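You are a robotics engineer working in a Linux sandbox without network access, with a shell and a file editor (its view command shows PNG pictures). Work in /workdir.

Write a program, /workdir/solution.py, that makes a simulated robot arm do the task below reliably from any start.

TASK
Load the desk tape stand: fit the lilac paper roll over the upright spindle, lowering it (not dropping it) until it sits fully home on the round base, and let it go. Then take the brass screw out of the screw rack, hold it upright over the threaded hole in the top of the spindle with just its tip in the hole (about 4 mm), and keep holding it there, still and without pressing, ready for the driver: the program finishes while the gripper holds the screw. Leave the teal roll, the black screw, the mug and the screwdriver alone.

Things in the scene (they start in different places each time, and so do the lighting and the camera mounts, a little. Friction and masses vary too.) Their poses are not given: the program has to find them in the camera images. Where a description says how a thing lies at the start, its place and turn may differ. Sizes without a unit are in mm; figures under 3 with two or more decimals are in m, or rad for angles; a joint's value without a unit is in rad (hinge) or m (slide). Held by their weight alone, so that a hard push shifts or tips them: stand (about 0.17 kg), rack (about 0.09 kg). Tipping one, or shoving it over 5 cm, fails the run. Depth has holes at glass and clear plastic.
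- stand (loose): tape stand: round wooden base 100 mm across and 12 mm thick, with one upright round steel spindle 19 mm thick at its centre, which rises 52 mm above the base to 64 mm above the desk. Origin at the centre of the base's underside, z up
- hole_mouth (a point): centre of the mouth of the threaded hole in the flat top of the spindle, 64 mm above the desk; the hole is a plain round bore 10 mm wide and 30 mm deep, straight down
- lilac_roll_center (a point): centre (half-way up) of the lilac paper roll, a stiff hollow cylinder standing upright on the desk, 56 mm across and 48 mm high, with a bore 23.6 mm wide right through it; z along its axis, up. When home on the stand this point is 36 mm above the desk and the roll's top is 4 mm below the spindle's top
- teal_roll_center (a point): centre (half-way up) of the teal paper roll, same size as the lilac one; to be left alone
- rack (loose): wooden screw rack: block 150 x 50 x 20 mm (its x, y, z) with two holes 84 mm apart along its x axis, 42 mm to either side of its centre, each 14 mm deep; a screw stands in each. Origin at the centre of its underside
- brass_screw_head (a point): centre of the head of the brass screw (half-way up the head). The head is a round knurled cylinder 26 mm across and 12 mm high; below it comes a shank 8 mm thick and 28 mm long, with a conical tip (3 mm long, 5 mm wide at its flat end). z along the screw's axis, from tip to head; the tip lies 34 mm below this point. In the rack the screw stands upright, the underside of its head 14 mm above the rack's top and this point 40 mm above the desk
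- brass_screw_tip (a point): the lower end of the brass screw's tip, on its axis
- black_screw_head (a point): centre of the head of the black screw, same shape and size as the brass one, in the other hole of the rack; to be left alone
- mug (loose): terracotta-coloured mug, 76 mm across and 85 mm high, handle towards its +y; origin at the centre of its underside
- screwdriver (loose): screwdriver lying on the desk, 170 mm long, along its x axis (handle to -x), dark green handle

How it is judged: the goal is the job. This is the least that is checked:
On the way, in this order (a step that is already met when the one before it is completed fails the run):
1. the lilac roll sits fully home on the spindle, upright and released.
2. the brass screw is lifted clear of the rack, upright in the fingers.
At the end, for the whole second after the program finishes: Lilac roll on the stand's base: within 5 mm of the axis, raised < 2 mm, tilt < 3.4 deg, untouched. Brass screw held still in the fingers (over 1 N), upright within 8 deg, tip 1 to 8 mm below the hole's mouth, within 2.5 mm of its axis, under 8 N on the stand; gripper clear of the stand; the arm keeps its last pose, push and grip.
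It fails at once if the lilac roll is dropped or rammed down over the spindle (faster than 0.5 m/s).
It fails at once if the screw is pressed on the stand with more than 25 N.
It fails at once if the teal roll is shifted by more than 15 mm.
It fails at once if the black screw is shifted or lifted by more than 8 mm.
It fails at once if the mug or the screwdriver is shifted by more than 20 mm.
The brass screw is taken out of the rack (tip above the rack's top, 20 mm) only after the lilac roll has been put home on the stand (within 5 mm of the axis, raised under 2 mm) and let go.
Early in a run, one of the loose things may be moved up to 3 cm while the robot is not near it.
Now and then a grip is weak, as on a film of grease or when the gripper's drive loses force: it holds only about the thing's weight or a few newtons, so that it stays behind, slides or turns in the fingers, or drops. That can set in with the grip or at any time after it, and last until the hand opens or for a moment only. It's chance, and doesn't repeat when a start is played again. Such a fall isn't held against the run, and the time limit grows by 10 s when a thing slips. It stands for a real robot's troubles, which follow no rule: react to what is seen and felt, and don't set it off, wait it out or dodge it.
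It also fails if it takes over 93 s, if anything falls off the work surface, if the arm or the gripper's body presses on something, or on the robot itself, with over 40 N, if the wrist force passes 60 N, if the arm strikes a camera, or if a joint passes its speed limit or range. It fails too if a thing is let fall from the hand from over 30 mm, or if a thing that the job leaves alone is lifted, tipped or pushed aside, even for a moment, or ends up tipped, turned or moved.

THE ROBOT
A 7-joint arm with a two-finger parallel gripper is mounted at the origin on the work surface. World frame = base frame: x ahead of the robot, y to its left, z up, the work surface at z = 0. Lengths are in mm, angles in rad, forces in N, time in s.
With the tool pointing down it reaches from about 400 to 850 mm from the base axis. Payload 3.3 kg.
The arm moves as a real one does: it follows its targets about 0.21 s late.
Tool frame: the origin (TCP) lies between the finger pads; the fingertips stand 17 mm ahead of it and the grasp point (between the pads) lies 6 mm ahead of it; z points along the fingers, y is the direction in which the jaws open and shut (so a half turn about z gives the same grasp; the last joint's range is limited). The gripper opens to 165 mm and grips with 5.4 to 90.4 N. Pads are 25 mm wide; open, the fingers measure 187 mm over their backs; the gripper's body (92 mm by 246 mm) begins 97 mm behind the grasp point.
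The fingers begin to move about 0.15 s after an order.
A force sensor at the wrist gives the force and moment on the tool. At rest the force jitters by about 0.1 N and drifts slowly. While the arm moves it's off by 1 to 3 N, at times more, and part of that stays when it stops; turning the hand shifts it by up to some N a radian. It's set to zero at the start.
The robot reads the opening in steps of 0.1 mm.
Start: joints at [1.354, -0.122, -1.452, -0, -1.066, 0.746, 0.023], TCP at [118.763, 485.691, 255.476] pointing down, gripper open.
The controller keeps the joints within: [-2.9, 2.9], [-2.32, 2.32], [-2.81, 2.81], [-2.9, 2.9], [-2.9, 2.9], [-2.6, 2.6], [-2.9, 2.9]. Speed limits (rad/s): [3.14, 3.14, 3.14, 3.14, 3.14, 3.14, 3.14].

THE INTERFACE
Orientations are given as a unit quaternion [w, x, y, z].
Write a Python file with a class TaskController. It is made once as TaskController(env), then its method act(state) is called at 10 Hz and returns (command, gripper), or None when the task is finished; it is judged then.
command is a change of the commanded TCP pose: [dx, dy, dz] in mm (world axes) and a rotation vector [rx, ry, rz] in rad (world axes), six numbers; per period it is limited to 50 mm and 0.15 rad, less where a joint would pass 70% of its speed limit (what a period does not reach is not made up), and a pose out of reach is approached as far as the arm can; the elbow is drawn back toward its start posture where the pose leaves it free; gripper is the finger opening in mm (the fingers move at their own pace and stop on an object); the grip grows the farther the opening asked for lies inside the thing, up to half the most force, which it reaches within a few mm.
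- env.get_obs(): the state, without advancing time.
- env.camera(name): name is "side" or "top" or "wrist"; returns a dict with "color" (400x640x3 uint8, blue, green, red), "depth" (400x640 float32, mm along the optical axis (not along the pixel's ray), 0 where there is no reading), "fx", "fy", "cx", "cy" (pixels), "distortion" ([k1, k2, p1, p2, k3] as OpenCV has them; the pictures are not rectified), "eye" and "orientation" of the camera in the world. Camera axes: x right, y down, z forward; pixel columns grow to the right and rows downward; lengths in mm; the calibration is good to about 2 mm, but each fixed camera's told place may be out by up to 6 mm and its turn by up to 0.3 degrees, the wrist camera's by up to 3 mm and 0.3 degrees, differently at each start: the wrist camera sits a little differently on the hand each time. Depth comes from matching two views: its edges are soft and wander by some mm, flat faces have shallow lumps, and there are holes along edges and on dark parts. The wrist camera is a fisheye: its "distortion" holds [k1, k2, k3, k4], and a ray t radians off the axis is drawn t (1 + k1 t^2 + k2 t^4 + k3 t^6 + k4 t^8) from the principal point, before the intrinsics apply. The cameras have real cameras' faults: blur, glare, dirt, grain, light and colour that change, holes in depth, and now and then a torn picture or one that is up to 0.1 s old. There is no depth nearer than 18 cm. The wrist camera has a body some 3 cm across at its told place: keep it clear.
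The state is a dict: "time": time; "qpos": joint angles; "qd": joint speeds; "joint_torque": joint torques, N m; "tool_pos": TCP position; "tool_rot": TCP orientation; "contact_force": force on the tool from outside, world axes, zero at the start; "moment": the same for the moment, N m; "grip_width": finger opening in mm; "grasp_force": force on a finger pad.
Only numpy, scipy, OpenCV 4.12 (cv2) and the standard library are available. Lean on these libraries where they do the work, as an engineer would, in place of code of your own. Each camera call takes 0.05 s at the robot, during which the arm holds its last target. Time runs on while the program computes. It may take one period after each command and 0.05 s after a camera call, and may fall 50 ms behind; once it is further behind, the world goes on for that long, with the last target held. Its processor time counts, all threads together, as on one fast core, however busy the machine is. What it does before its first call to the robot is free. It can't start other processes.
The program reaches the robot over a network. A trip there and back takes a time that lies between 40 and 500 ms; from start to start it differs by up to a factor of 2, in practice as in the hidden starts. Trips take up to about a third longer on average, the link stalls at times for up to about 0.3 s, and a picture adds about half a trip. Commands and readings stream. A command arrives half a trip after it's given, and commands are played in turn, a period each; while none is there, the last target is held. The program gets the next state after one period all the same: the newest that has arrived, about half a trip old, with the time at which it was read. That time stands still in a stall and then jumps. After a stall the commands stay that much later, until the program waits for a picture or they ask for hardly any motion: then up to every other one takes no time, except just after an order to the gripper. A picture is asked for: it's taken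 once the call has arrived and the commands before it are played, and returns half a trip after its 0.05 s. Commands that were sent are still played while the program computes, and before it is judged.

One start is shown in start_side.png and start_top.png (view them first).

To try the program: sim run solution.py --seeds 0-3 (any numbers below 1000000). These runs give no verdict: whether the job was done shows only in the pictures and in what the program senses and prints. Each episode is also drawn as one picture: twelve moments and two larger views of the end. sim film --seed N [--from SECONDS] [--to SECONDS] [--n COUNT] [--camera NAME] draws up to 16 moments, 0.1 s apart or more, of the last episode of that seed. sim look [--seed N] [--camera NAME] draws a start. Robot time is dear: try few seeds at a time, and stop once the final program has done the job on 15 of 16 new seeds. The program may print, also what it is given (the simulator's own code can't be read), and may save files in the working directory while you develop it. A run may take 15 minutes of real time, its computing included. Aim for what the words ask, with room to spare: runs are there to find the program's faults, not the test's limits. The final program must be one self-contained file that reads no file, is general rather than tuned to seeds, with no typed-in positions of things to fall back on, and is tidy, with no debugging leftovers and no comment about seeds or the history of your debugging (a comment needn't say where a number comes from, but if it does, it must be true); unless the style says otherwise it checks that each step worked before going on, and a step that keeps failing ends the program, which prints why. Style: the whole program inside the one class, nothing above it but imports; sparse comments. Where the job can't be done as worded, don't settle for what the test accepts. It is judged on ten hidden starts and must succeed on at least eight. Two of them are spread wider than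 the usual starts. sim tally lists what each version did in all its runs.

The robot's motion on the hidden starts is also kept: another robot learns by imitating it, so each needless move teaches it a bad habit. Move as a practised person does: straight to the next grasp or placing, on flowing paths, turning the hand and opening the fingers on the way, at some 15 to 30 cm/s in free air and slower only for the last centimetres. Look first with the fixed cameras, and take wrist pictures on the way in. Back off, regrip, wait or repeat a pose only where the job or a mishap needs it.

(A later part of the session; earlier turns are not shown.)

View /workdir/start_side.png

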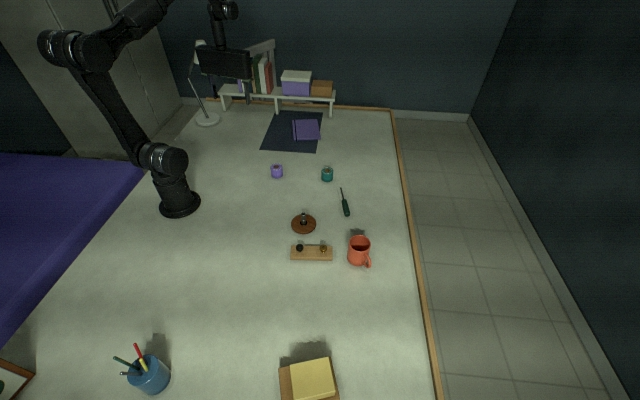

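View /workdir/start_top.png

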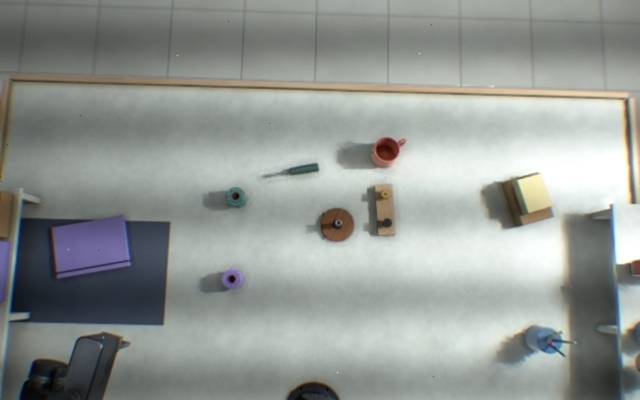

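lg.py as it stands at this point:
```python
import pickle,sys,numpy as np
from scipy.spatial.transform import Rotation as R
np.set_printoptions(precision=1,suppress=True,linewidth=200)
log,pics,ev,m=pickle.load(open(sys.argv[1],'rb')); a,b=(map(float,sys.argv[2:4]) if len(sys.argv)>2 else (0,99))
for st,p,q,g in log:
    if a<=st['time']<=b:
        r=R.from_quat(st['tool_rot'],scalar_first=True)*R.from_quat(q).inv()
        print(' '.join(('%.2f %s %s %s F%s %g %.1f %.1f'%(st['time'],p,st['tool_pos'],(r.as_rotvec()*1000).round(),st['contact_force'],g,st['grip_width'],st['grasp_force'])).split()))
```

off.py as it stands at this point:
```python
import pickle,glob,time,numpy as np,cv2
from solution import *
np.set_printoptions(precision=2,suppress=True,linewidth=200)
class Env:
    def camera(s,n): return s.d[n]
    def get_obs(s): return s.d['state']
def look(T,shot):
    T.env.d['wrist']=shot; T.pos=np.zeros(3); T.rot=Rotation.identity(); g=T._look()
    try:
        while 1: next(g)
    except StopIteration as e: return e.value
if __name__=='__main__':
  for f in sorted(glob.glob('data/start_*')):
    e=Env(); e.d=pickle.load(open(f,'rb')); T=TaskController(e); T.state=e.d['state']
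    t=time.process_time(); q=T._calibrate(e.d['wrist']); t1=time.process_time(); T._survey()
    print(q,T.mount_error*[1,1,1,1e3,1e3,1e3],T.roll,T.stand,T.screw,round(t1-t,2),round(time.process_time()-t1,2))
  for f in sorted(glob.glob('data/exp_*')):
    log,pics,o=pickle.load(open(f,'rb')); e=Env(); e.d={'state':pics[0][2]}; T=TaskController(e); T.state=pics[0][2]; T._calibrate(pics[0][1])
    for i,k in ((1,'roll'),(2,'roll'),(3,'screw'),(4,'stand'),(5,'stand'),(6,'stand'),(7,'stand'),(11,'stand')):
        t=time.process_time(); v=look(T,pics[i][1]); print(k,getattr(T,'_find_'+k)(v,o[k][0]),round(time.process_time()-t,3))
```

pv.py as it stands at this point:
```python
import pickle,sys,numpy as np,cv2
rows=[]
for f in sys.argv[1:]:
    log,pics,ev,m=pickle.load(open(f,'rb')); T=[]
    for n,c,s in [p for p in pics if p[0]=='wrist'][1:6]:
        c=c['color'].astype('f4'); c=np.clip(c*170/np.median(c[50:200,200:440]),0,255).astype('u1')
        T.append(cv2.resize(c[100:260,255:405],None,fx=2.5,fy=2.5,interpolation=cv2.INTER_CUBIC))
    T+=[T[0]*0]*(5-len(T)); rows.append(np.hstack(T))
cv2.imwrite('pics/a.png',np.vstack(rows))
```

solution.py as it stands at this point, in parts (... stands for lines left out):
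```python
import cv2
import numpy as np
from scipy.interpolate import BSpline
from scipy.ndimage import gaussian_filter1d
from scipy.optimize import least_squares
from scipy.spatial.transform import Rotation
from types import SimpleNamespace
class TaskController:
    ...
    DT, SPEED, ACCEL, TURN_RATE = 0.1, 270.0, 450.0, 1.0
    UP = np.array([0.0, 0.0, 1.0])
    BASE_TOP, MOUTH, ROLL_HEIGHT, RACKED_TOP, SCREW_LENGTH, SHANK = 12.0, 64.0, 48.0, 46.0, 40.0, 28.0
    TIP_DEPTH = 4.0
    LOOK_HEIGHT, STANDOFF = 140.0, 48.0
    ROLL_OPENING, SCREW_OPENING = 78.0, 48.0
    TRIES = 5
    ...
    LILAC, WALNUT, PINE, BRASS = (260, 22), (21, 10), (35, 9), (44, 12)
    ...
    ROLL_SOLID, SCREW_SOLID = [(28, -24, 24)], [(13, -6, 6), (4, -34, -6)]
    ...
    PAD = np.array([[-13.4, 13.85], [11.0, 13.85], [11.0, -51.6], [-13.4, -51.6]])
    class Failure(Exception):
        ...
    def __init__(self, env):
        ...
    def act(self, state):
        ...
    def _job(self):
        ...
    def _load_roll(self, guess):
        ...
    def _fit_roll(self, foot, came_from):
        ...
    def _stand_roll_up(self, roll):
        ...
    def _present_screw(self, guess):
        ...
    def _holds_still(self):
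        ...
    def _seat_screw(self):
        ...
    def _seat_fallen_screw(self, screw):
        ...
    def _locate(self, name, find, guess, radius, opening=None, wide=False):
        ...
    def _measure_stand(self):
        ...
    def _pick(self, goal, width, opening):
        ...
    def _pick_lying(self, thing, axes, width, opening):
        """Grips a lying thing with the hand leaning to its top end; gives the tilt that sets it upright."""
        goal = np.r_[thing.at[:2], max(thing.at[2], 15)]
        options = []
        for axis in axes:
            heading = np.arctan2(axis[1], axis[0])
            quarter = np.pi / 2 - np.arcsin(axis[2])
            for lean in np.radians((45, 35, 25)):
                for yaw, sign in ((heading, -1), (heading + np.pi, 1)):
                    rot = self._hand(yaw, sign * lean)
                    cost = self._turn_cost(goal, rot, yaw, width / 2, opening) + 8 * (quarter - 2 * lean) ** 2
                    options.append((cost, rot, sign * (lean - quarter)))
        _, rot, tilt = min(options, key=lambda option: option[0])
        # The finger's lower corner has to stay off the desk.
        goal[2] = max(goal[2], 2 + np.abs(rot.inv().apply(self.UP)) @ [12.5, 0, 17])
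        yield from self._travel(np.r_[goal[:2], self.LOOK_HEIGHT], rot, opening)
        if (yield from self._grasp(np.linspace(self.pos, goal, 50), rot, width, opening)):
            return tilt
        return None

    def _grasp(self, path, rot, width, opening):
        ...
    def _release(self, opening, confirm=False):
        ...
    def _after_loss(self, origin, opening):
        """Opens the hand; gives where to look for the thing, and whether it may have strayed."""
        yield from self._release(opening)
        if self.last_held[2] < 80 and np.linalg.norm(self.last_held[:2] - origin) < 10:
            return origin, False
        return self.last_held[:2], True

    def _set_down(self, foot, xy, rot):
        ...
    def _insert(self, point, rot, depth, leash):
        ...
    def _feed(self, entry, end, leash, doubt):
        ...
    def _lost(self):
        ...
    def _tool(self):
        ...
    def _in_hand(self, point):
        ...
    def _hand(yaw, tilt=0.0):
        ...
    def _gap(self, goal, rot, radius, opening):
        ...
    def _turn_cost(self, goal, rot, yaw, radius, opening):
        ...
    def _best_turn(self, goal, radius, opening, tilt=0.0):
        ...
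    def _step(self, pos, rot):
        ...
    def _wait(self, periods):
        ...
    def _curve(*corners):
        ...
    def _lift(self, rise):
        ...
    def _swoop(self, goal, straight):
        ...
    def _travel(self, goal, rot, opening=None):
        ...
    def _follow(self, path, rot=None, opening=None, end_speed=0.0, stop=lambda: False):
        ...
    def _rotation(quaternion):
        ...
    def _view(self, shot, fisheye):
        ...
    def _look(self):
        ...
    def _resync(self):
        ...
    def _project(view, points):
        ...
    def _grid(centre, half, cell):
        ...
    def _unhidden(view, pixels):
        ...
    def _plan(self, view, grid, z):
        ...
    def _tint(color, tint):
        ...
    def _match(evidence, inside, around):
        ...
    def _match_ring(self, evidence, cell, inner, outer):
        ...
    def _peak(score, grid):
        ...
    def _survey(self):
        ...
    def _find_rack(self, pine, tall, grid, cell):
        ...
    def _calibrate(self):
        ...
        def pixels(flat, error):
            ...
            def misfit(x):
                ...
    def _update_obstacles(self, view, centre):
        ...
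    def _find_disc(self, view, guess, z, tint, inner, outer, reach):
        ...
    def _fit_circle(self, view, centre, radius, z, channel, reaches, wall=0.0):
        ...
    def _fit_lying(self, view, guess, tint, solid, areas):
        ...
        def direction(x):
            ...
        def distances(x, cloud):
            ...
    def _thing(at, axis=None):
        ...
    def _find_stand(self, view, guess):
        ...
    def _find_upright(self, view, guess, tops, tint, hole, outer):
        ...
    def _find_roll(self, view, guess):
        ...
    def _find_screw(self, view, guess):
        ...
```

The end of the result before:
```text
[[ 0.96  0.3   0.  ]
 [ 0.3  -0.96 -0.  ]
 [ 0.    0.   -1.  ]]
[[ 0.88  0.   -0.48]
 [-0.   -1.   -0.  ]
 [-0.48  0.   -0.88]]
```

```bash
cd /workdir; python3 - <<'E'
s=open('solution.py').read()
def rep(a,b):
    global s
    assert s.count(a)==1,a
    s=s.replace(a,b)
rep("((heading, -1), (heading + np.pi, 1))","((heading, 1), (heading + np.pi, -1))")
rep("        goal = np.r_[thing.at[:2], max(thing.at[2], 15)]\n","")
rep("self._turn_cost(goal, rot, yaw, width / 2, opening) + 8","self._turn_cost(thing.at, rot, yaw, width / 2, opening) + 8")
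rep('''        # The finger's lower corner''','''        goal = thing.at - rot.apply([0, 0, 6])
        # The finger's lower corner''')
rep("if self.last_held[2] < 80 and np.linalg.norm(self.last_held[:2] - origin) < 10:","if np.linalg.norm(self.last_held[:2] - origin) < 15:")
open('solution.py','w').write(s)
E
cat > mk.sh <<'E'
# usage: mk.sh out "[(kind, ticks after grip, ticks open)...]"
cat solution.py wrap.py > $1
cat >> $1 <<EOF
    PLAN=$2
    n=0; open_for=0
    def hook(s,st,r):
        if r is None: return r
        s.n=s.n+1 if s.held_width else 0
        if s.PLAN and s.held_width and (s.held_width>40)==(s.PLAN[0][0]=='roll') and s.n>=s.PLAN[0][1]:
            s.open_for=s.PLAN[0][2]; s.w=s.held_width+10; print('FORCED',s.PLAN[0],st['time'],s.pos); s.PLAN=s.PLAN[1:]
            if not s.open_for: s.slipped=True
        if s.open_for: s.open_for-=1; return r[0],s.w
        return r
EOF
E
mkdir -p old; mv data/run_* old/; sh mk.sh drop.py "[('roll',17,3),('screw',17,3)]"; sim run drop.py --seeds 3-4
```

```text
seed 3: ran (49.33 s, 1.34 s of it while the program computed)
  peaks (forces smoothed over 0.04 s; joint_speed as a share of its limit): {'wrist_N': 6.46, 'joint_speed': 0.39}
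  printed:
    5.6 _find_roll [404. 276.] (array([404.18, 278.23,  48.  ]), None) sc 0.90 bias [0. 0. 0.]
    FORCED ('roll', 17, 3) 9.6167 [480.31 120.81 140.  ]
    11.4 _find_stand [556.  72.] (array([553.91,  80.15,  12.  ]), None) sc 0.85 bias [ 0.1 -0.  -0. ]
    The roll slipped out of the fingers
    14.9 _find_roll [489.91 100.85] (array([473.02, 119.93,  48.  ]), None) sc 0.94 bias [-0.   0.3 -0.1]
    17.1 _find_roll [473.02 119.93] (array([473.07, 119.26,  48.  ]), None) sc 0.86 bias [0. 0. 0.]
    22.1 _find_stand [553.91  80.15] (array([553.48,  80.51,  12.  ]), None) sc 0.85 bias [-0.2  0.5 -0.1]
    29.4 _find_screw [ 493.7 -122.3] (array([ 496.17, -126.14,   46.  ]), None) sc 0.96 bias [-0.   0.5  0.1]
    FORCED ('screw', 17, 3) 33.4333 [512.24  22.95 140.  ]
    35.0 _find_stand [553.48  80.51] (array([554.43,  80.27,  12.  ]), None) sc 0.77 bias [-0.1  0.  -0.2]
    The screw slipped out of the fingers
    37.8 _find_screw [510.63  15.31] (array([509.74,  61.23,  22.89]), array([0.18, 0.72, 0.67])) sc 0.18 bias [-0.1 -0.1 -0.1]
    40.1 _find_screw [509.74  61.23] (array([577.6 , 280.78,  41.16]), array([-0.65, -0.75,  0.12])) sc 0.15 bias [ 0.1  0.6 -0.1]
    43.0 _find_screw [577.6  280.78] None sc 0.15 bias [-0.  -0.3  0. ]
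    45.1 _find_screw [577.6  280.78] None sc 0.22 bias [ 0.  -0.1 -0.1]
    47.3 _find_screw [577.6  280.78] (array([505.78,  61.37,  20.76]), array([0.19, 0.78, 0.59])) sc 0.20 bias [-0.  -0.  -0.1]
    Giving up: cannot find the brass screw in a pose it can be worked with
    /workdir/data/run_18792664997.pkl end F [-1.05 -0.79  0.66] err [ 15.28   7.3  -17.2 ] 47.994 0.0
seed 4: stopped at 103.01 s: out of time (103.01 s, 2.49 s of it while the program computed)
  peaks (forces smoothed over 0.04 s; joint_speed as a share of its limit): {'wrist_N': 58.76, 'joint_speed': 0.44}
  printed:
    5.6 _find_roll [464. 248.] (array([467.18, 247.71,  48.  ]), None) sc 0.90 bias [0. 0. 0.]
    FORCED ('roll', 17, 3) 9.4667 [569.35 120.81 140.  ]
    11.2 _find_stand [644.  92.] (array([651.27,  95.58,  12.  ]), None) sc 0.92 bias [ 0.1 -0.   0.1]
    The roll slipped out of the fingers
    13.7 _find_roll [578.05 109.67] (array([567.95, 129.31,  48.  ]), None) sc 0.96 bias [ 0.  -0.1  0. ]
    15.9 _find_roll [567.95 129.31] (array([566.71, 129.23,  48.  ]), None) sc 0.91 bias [0.3 0.2 0.1]
    The roll slipped out of the fingers
    21.9 _find_roll [566.71 129.23] (array([566.8, 128.2,  48. ]), None) sc 0.90 bias [-0.   0.  -0.1]
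    26.9 _find_stand [651.27  95.58] (array([651.01,  95.94,  12.  ]), None) sc 0.85 bias [-0.  -0.4 -0. ]
    34.7 _find_screw [ 553.42 -259.07] (array([ 556.91, -266.41,   46.  ]), None) sc 0.96 bias [-0.2  0.2 -0. ]
    FORCED ('screw', 17, 3) 38.6417 [578.9  -91.41 140.  ]
    The screw slipped out of the fingers
    42.9 _find_screw [586.21 -46.16] (array([596.  , -18.13,  14.45]), array([ 0.78, -0.53,  0.34])) sc 0.19 bias [ 0.2  0.  -0.1]
    45.1 _find_screw [596.   -18.13] None sc 0.15 bias [-0.  -0.1  0.1]
    47.3 _find_screw [596.   -18.13] (array([594.51, -17.03,  14.73]), array([-0.9 ,  0.12,  0.42])) sc 0.18 bias [ 0.   0.2 -0.1]
    49.5 _find_screw [594.51 -17.03] (array([593.9 , -16.86,  12.8 ]), array([-0.7 ,  0.54,  0.46])) sc 0.15 bias [-0.  -0.1  0.2]
    The screw lies on its side; standing it in the hole
    The screw may have shifted in the fingers; seating it in the hole for a new grip
    63.6 _find_screw [651.01  95.94] (array([704.76,   2.08,  14.51]), array([-0.47, -0.71,  0.52])) sc 0.15 bias [-0.3 -0.1 -0. ]
    65.9 _find_screw [704.76   2.08] (array([706.35,   5.63,  11.17]), array([ 0.87, -0.14,  0.47])) sc 0.15 bias [ 0.2 -0.3 -0. ]
    The screw lies on its side; standing it in the hole
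    The screw may have shifted in the fingers; seating it in the hole for a new grip
    79.6 _find_screw [651.01  95.94] (array([580.21, 310.5 ,  39.85]), array([-0.6 , -0.63,  0.49])) sc 0.15 bias [ 0.2 -0.1  0.1]
    82.3 _find_screw [580.21 310.5 ] (array([577.34, 311.28,  36.61]), array([-0.24,  0.93, -0.29])) sc 0.15 bias [ 0.1  0.1 -0.1]
    The screw lies on its side; standing it in the hole
    The fingers did not close on the thing
    90.9 _find_screw [651.01  95.94] None sc 0.18 bias [-0.2  0.3 -0. ]
    93.1 _find_screw [651.01  95.94] (array([549.44, 307.35,  37.68]), array([ 0.38, -0.92, -0.06])) sc 0.23 bias [-0.   0.  -0.1]
    96.0 _find_screw [549.44 307.35] None sc 0.15 bias [ 0.1 -0.1  0. ]
    98.1 _find_screw [549.44 307.35] (array([541.49,  87.02,   9.74]), array([0.72, 0.48, 0.5 ])) sc 0.17 bias [ 0.1 -0.1 -0.1]
    101.1 _find_screw [541.49  87.02] (array([546.62,  90.52,  16.79]), array([-0.87,  0.19,  0.45])) sc 0.15 bias [ 0.1 -0.   0.2]
    The screw lies on its side; standing it in the hole
seed 3 drawn, picture: /workdir/pics/film_20_3.png
seed 4 drawn, picture: /workdir/pics/film_20_4.png
2 run
```

```bash
cd /workdir; ls data; cat > pw.py <<'E'
import pickle,sys,numpy as np,cv2
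log,pics,ev,m=pickle.load(open(sys.argv[1],'rb')); W=[p for p in pics if p[0]=='wrist']; T=[]
for n,c,s in W[int(sys.argv[2]):][:6]:
    c=cv2.resize(c['color'][:260,100:540],None,fx=2,fy=2,interpolation=cv2.INTER_CUBIC); cv2.putText(c,'%.1f'%s['time'],(5,20),0,.7,(0,0,255)); T.append(c)
T+=[T[0]*0]*(6-len(T)); cv2.imwrite('pics/a.png',np.vstack([np.hstack(T[i:i+2]) for i in(0,2,4)]))
E
python3 pw.py data/run_18792664997.pkl 8; python3 lg.py data/run_18792664997.pkl 9.4 12.5;  sim film --seed 4 --from 49 --to 64 --n 16
```

View /workdir/pics/a.png

```text
cal.pkl
exp_1799217691759181680.pkl
exp_1799217693926831874.pkl
fk.pkl
run_18792664997.pkl
start_1799217453326960619.pkl
start_1799217454500808927.pkl
start_1799217455426144246.pkl
start_1799217456900107554.pkl
start_1799217463958027406.pkl
start_1799217464084444197.pkl
start_1799217466751336969.pkl
start_1799217468443786437.pkl
9.46 [470.9 140.3 140. ] [404.6 278.3 95.7] [ 2. -2. 253.] F[-0. -0.7 -0.9] 46 55.4 45.2
9.62 [480.3 120.8 140. ] [408.3 272. 115.8] [ 3. -4. 282.] F[-0.7 0.1 -0.6] 46 55.4 45.2
9.71 [487.8 105.3 140. ] [412. 264.1 124.6] [ 3. -4. 304.] F[-0.9 0.2 -0.9] 46 55.4 45.2
9.82 [493.4 93.7 140. ] [418.3 250.8 132.2] [ 2. -3. 313.] F[-0.1 0.7 -0.6] 46 55.4 45.2
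9.92 [497.2 85.9 140. ] [426.3 234.6 136.5] [ 2. -3. 315.] F[ 0. 0.6 -0.5] 46 55.4 45.2
10.02 [499.5 81.2 140. ] [436. 214.8 138.6] [ 2. -3. 308.] F[-0.7 0.9 -2.3] 46 55.4 45.2
10.12 [500.9 78.3 140. ] [446.8 192.7 140.1] [ 2. -3. 291.] F[-0.8 0.7 -1.4] 46 55.4 45.2
10.18 [501.7 76.7 140. ] [454.1 177.3 140.9] [ 2. -4. 278.] F[-0.2 -0.1 -1.9] 46 55.4 45.2
10.30 [502. 75.9 140. ] [466.1 150.3 141.3] [ 1. -2. 234.] F[-0.6 -1.6 -0.1] 46 55.7 0.9
10.39 [502. 75.9 140. ] [475.3 130.2 141.7] [ 0. -2. 192.] F[ 0.3 0.5 -0.6] 46 63.7 0.0
10.49 [502. 75.9 140. ] [483.6 113.2 141.8] [ 0. -3. 152.] F[-1.4 -0.9 0.3] 46 65.2 0.0
10.58 [502.1 75.9 140. ] [489.9 100.9 141.8] [ 0. -4. 117.] F[ 0.7 -1. -0.8] 78 65.3 0.0
11.50 [502.1 75.9 140. ] [502.1 75.8 140. ] [-0. -0. -0.] F[-0.1 -0.4 -0.6] 78 46.1 0.0
11.61 [502.1 75.9 140. ] [502.2 75.8 140. ] [ 0. -0. -0.] F[-0.1 -0.4 -0.5] 78 46.1 0.0
11.72 [501.7 76.6 140.3] [502.2 75.8 140. ] [ 0. -0. 8.] F[-0.1 -0.4 -0.5] 78 46.1 0.0
11.83 [500.5 78.6 141.4] [502.2 75.8 140. ] [ 0. -0. 33.] F[-0.2 -0.6 -0.6] 78 46.1 0.0
11.89 [498.6 82. 143.1] [502.2 75.7 140. ] [ 0. -0. 74.] F[-0.1 -0.4 -0.6] 78 46.1 0.0
12.00 [495.9 86.8 145.5] [502.2 75.7 140. ] [ 0. -0. 127.] F[-0. -0.4 -0.5] 78 46.1 0.0
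12.12 [492.4 92.9 148.6] [502.2 75.7 140. ] [ 0. -0. 192.] F[-0.1 -0.4 -0.5] 78 51.8 0.0
12.23 [488.1 100.4 152.4] [502.2 75.7 139.9] [ 0. -0. 266.] F[-0.2 -0.6 -0.5] 78 74.0 0.0
12.32 [483.1 109.2 156.9] [502.2 75.7 139.9] [ 0. -0. 349.] F[ 0. -0.5 -0.5] 78 77.4 0.0
12.43 [477.3 119.4 162.1] [502.2 75.7 139.9] [ 0. 0. 434.] F[-0. -0.9 -0.5] 78 78.0 0.0
picture: /workdir/pics/part_0_4.png
```

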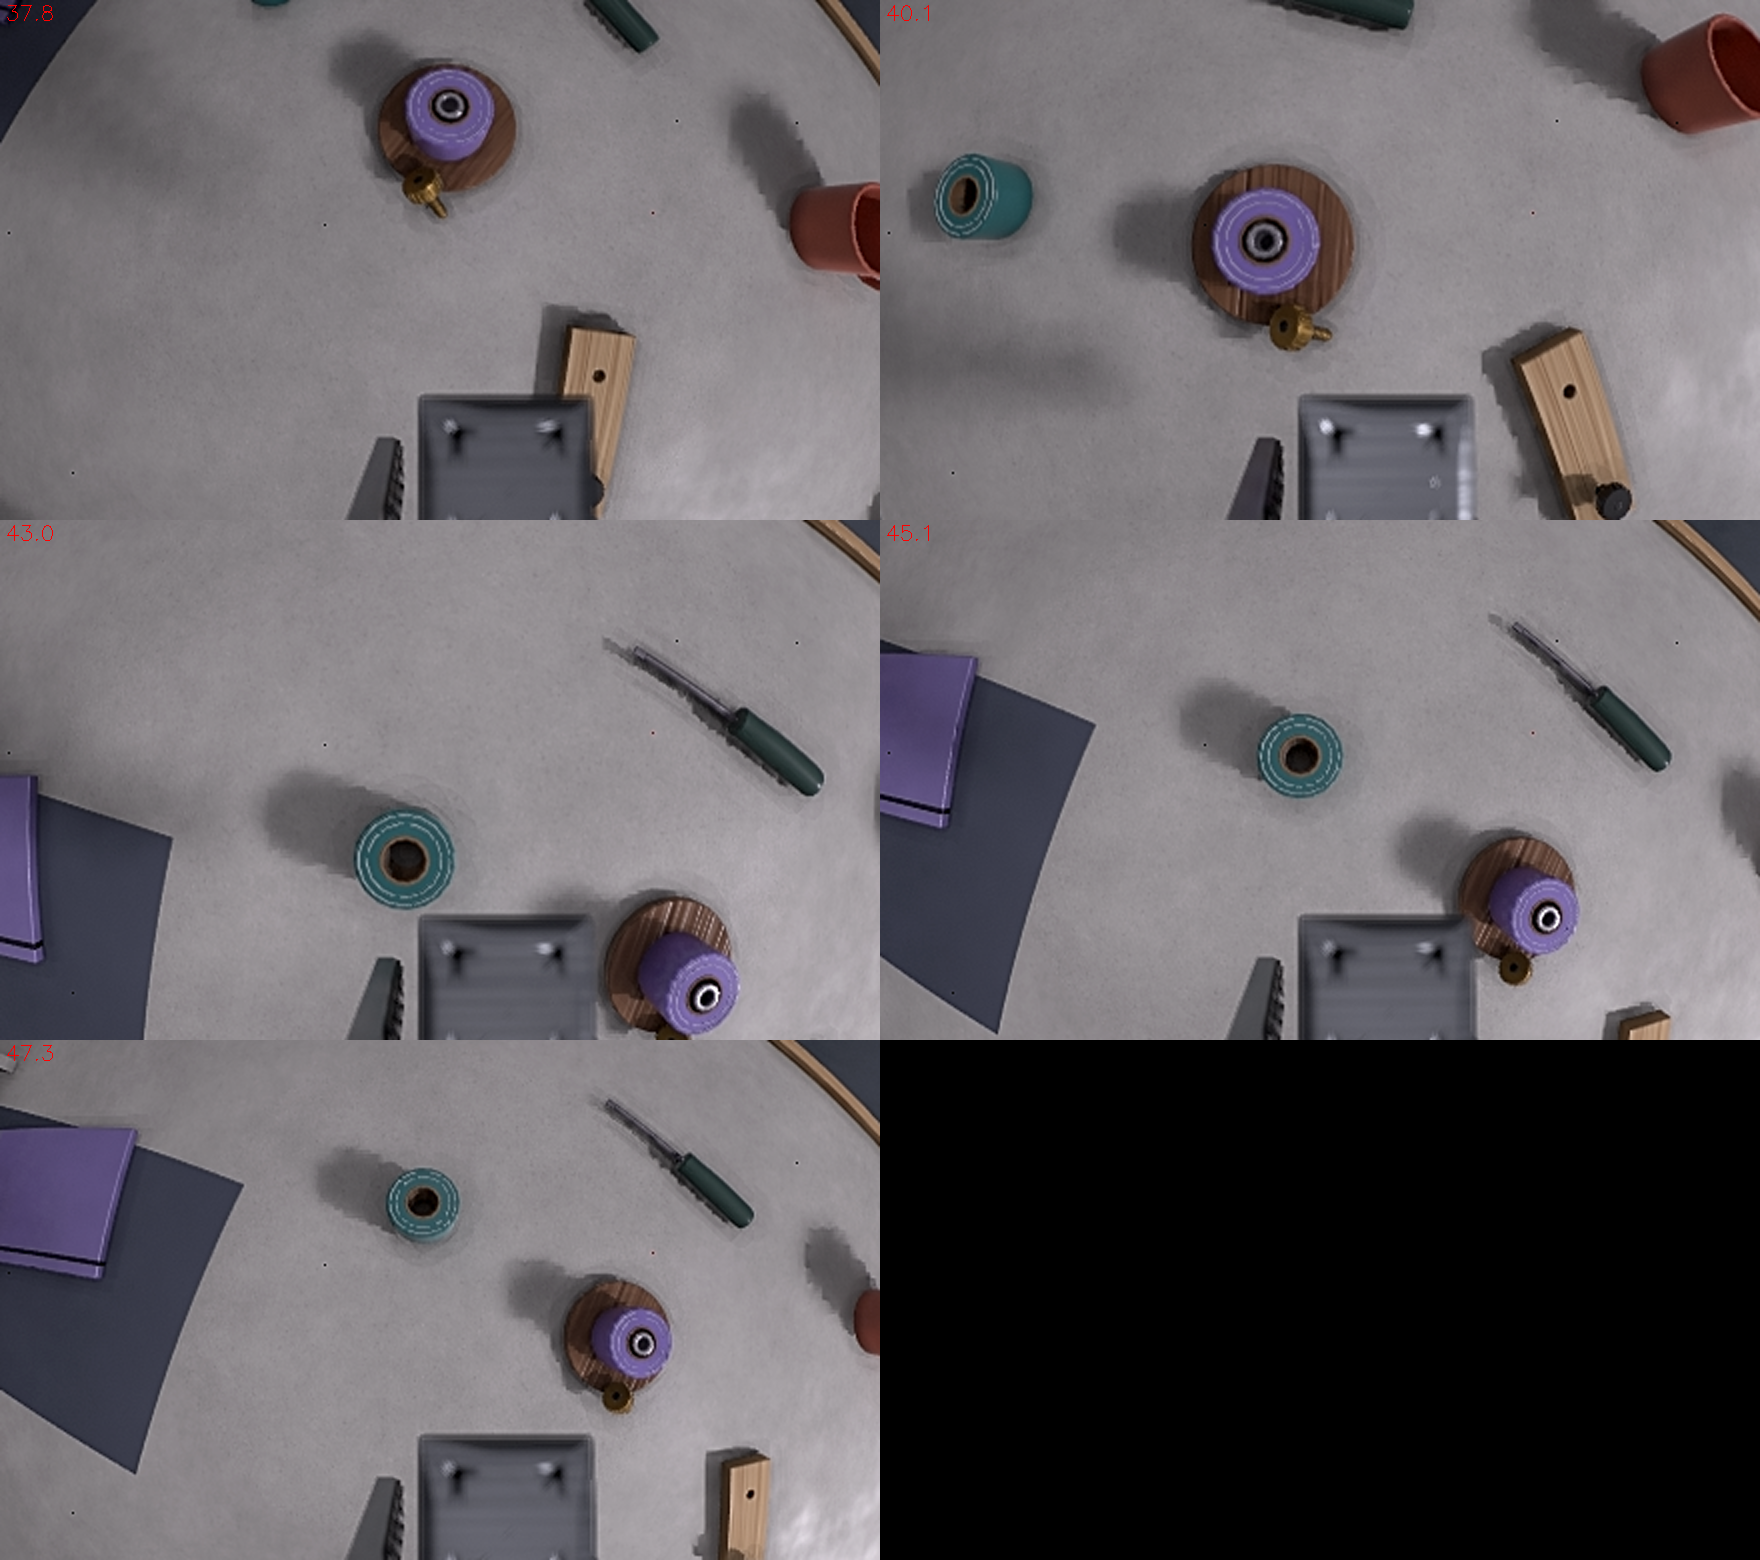

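View /workdir/pics/part_0_4.png

```bash
cd /workdir; sim film --seed 4 --from 41 --to 57 --n 16 --camera wrist; cat > an3.py <<'E'
from off import *
log,pics,ev,m=pickle.load(open('data/run_18792664997.pkl','rb')); e=Env(); e.d={'state':pics[0][2]}; T=TaskController(e); T.mount_error=m; T.state=pics[0][2]; T._resync=lambda:0
W=[p for p in pics if p[0]=='wrist']; out=[]
for n,c,s in (W[8],W[9]):
    v=look(T,c); col,P,vis=T._plan(v,T._grid((530,70),70,.35),13)
    h,sa,va=cv2.split(cv2.cvtColor(col,cv2.COLOR_BGR2HSV)); cm=lambda a:cv2.applyColorMap(np.nan_to_num(a*255).clip(0,255).astype('u1'),cv2.COLORMAP_TURBO)
    out.append(np.hstack([(col*170).clip(0,255).astype('u1'),cm(h/60),cm(sa),cm((P[...,2]+10)/60)]))
cv2.imwrite('pics/a.png',np.vstack(out))
for f in sorted(glob.glob('old/run_*')):
    log,pics,ev,m=pickle.load(open(f,'rb')); T.mount_error=m
    k,i,r=[x for x in ev if x[0]=='_find_screw'][0]; v=look(T,pics[i][1]); col,P,vis=T._plan(v,T._grid(r,50,1),46); hsv=cv2.cvtColor(col,cv2.COLOR_BGR2HSV); z=P[...,2]
    k,i,r=[x for x in ev if x[0]=='_find_roll'][0]; v=look(T,pics[i][1]); col,P,vis=T._plan(v,T._grid(r,13,1),48); h2=cv2.cvtColor(col,cv2.COLOR_BGR2HSV); h2=h2[(h2[...,0]<90)&(h2[...,1]>.2)]
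    pc=lambda a:np.percentile(a[:,:2],[10,50,90],axis=0).T.ravel()
    print('brass',pc(hsv[abs(z-46)<3]),'rack',pc(hsv[abs(z-20)<2]),'core',pc(h2))
E
python3 an3.py
```

View /workdir/pics/a.png

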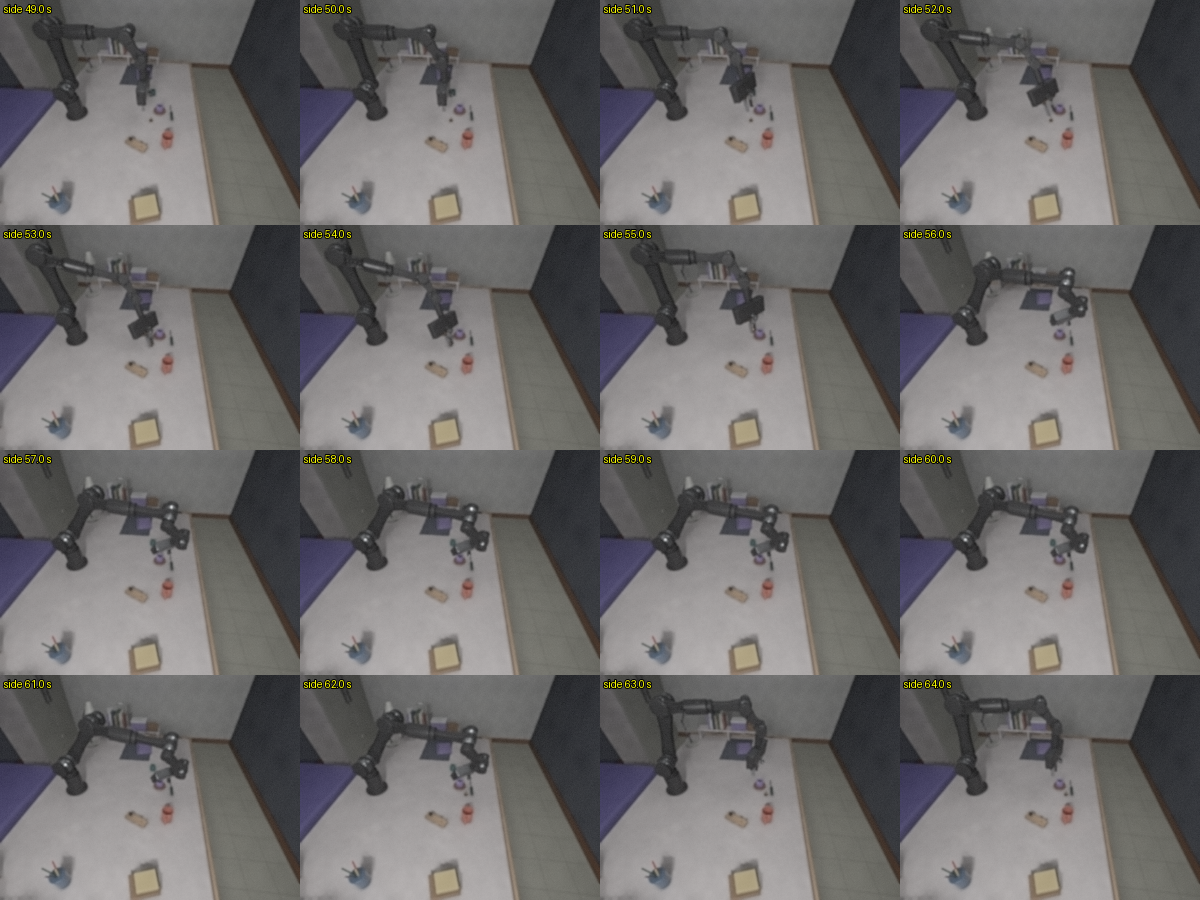

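```text
picture: /workdir/pics/part_1_4.png
brass [34.93 39.35 42.15  0.44  0.49  0.51] rack [24.48 31.91 36.89  0.26  0.32  0.39] core [14.71 19.62 23.77  0.22  0.38  0.49]
brass [34.89 36.05 36.59  0.61  0.64  0.68] rack [31.95 33.04 34.3   0.43  0.48  0.57] core [ 3.1  11.72 18.38  0.31  0.48  0.62]
brass [33.94 38.05 38.69  0.63  0.69  0.76] rack [30.02 32.63 33.8   0.35  0.4   0.6 ] core [ 0.58  8.27 17.75  0.34  0.96  1.  ]
brass [37.7  39.82 40.1   0.48  0.56  0.58] rack [31.65 33.39 34.35  0.32  0.35  0.42] core [14.02 19.28 24.25  0.25  0.46  0.66]
brass [35.43 37.23 37.65  0.52  0.57  0.59] rack [30.33 31.53 32.44  0.32  0.34  0.4 ] core [ 8.25 15.26 21.03  0.25  0.4   0.6 ]
Traceback (most recent call last):
  File "/workdir/an3.py", line 14, in <module>
    print('brass',pc(hsv[abs(z-46)<3]),'rack',pc(hsv[abs(z-20)<2]),'core',pc(h2))
                                                                          ~~^^^^
  File "/workdir/an3.py", line 13, in <lambda>
    pc=lambda a:np.percentile(a[:,:2],[10,50,90],axis=0).T.ravel()
                ~~~~~~~~~~~~~^^^^^^^^^^^^^^^^^^^^^^^^^^^
IndexError: index -1 is out of bounds for axis 0 with size 0
```

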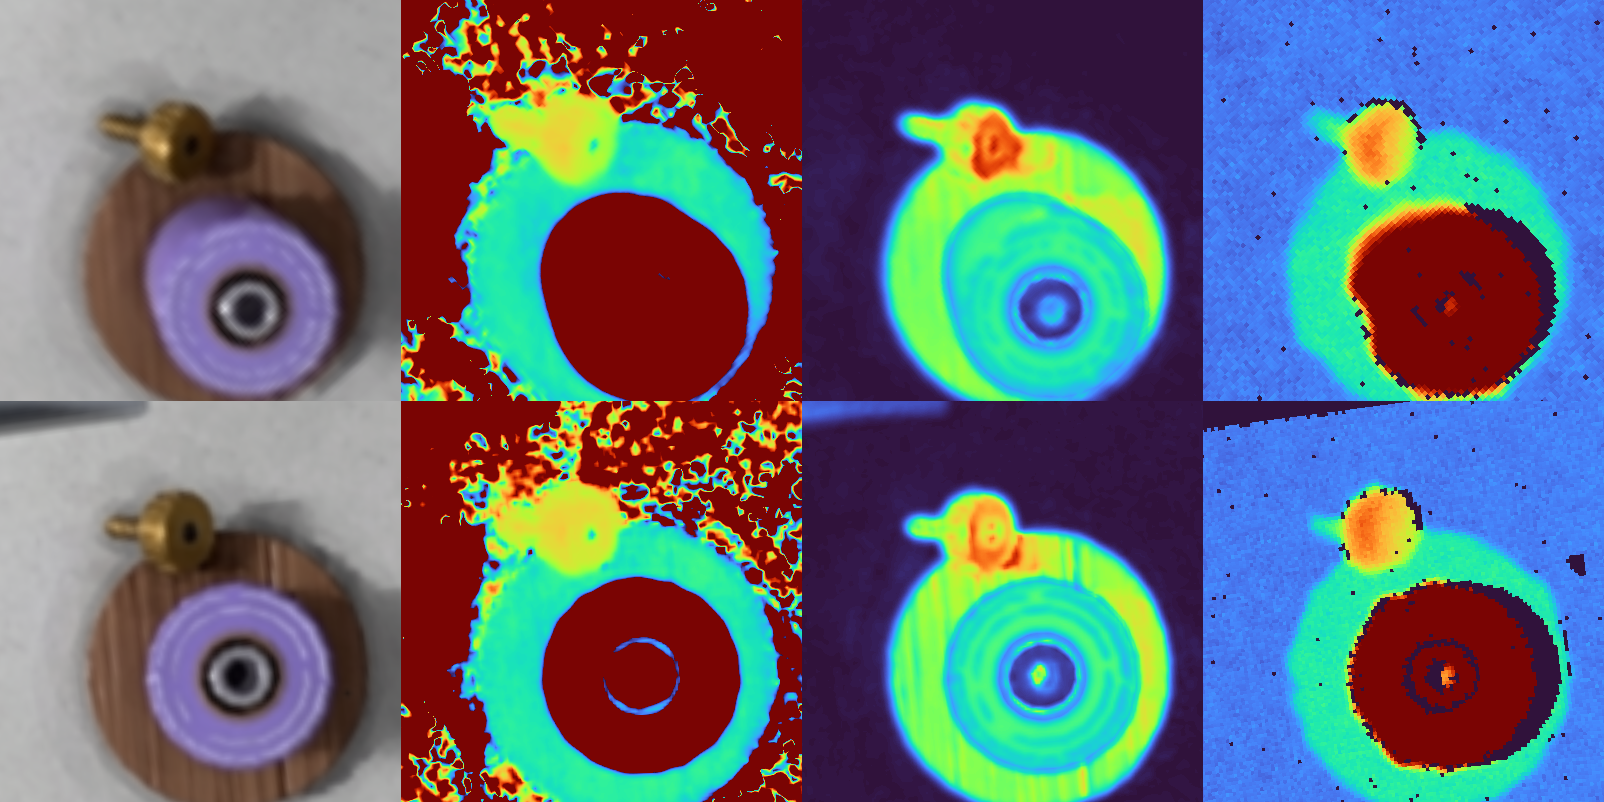

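View /workdir/pics/part_1_4.png

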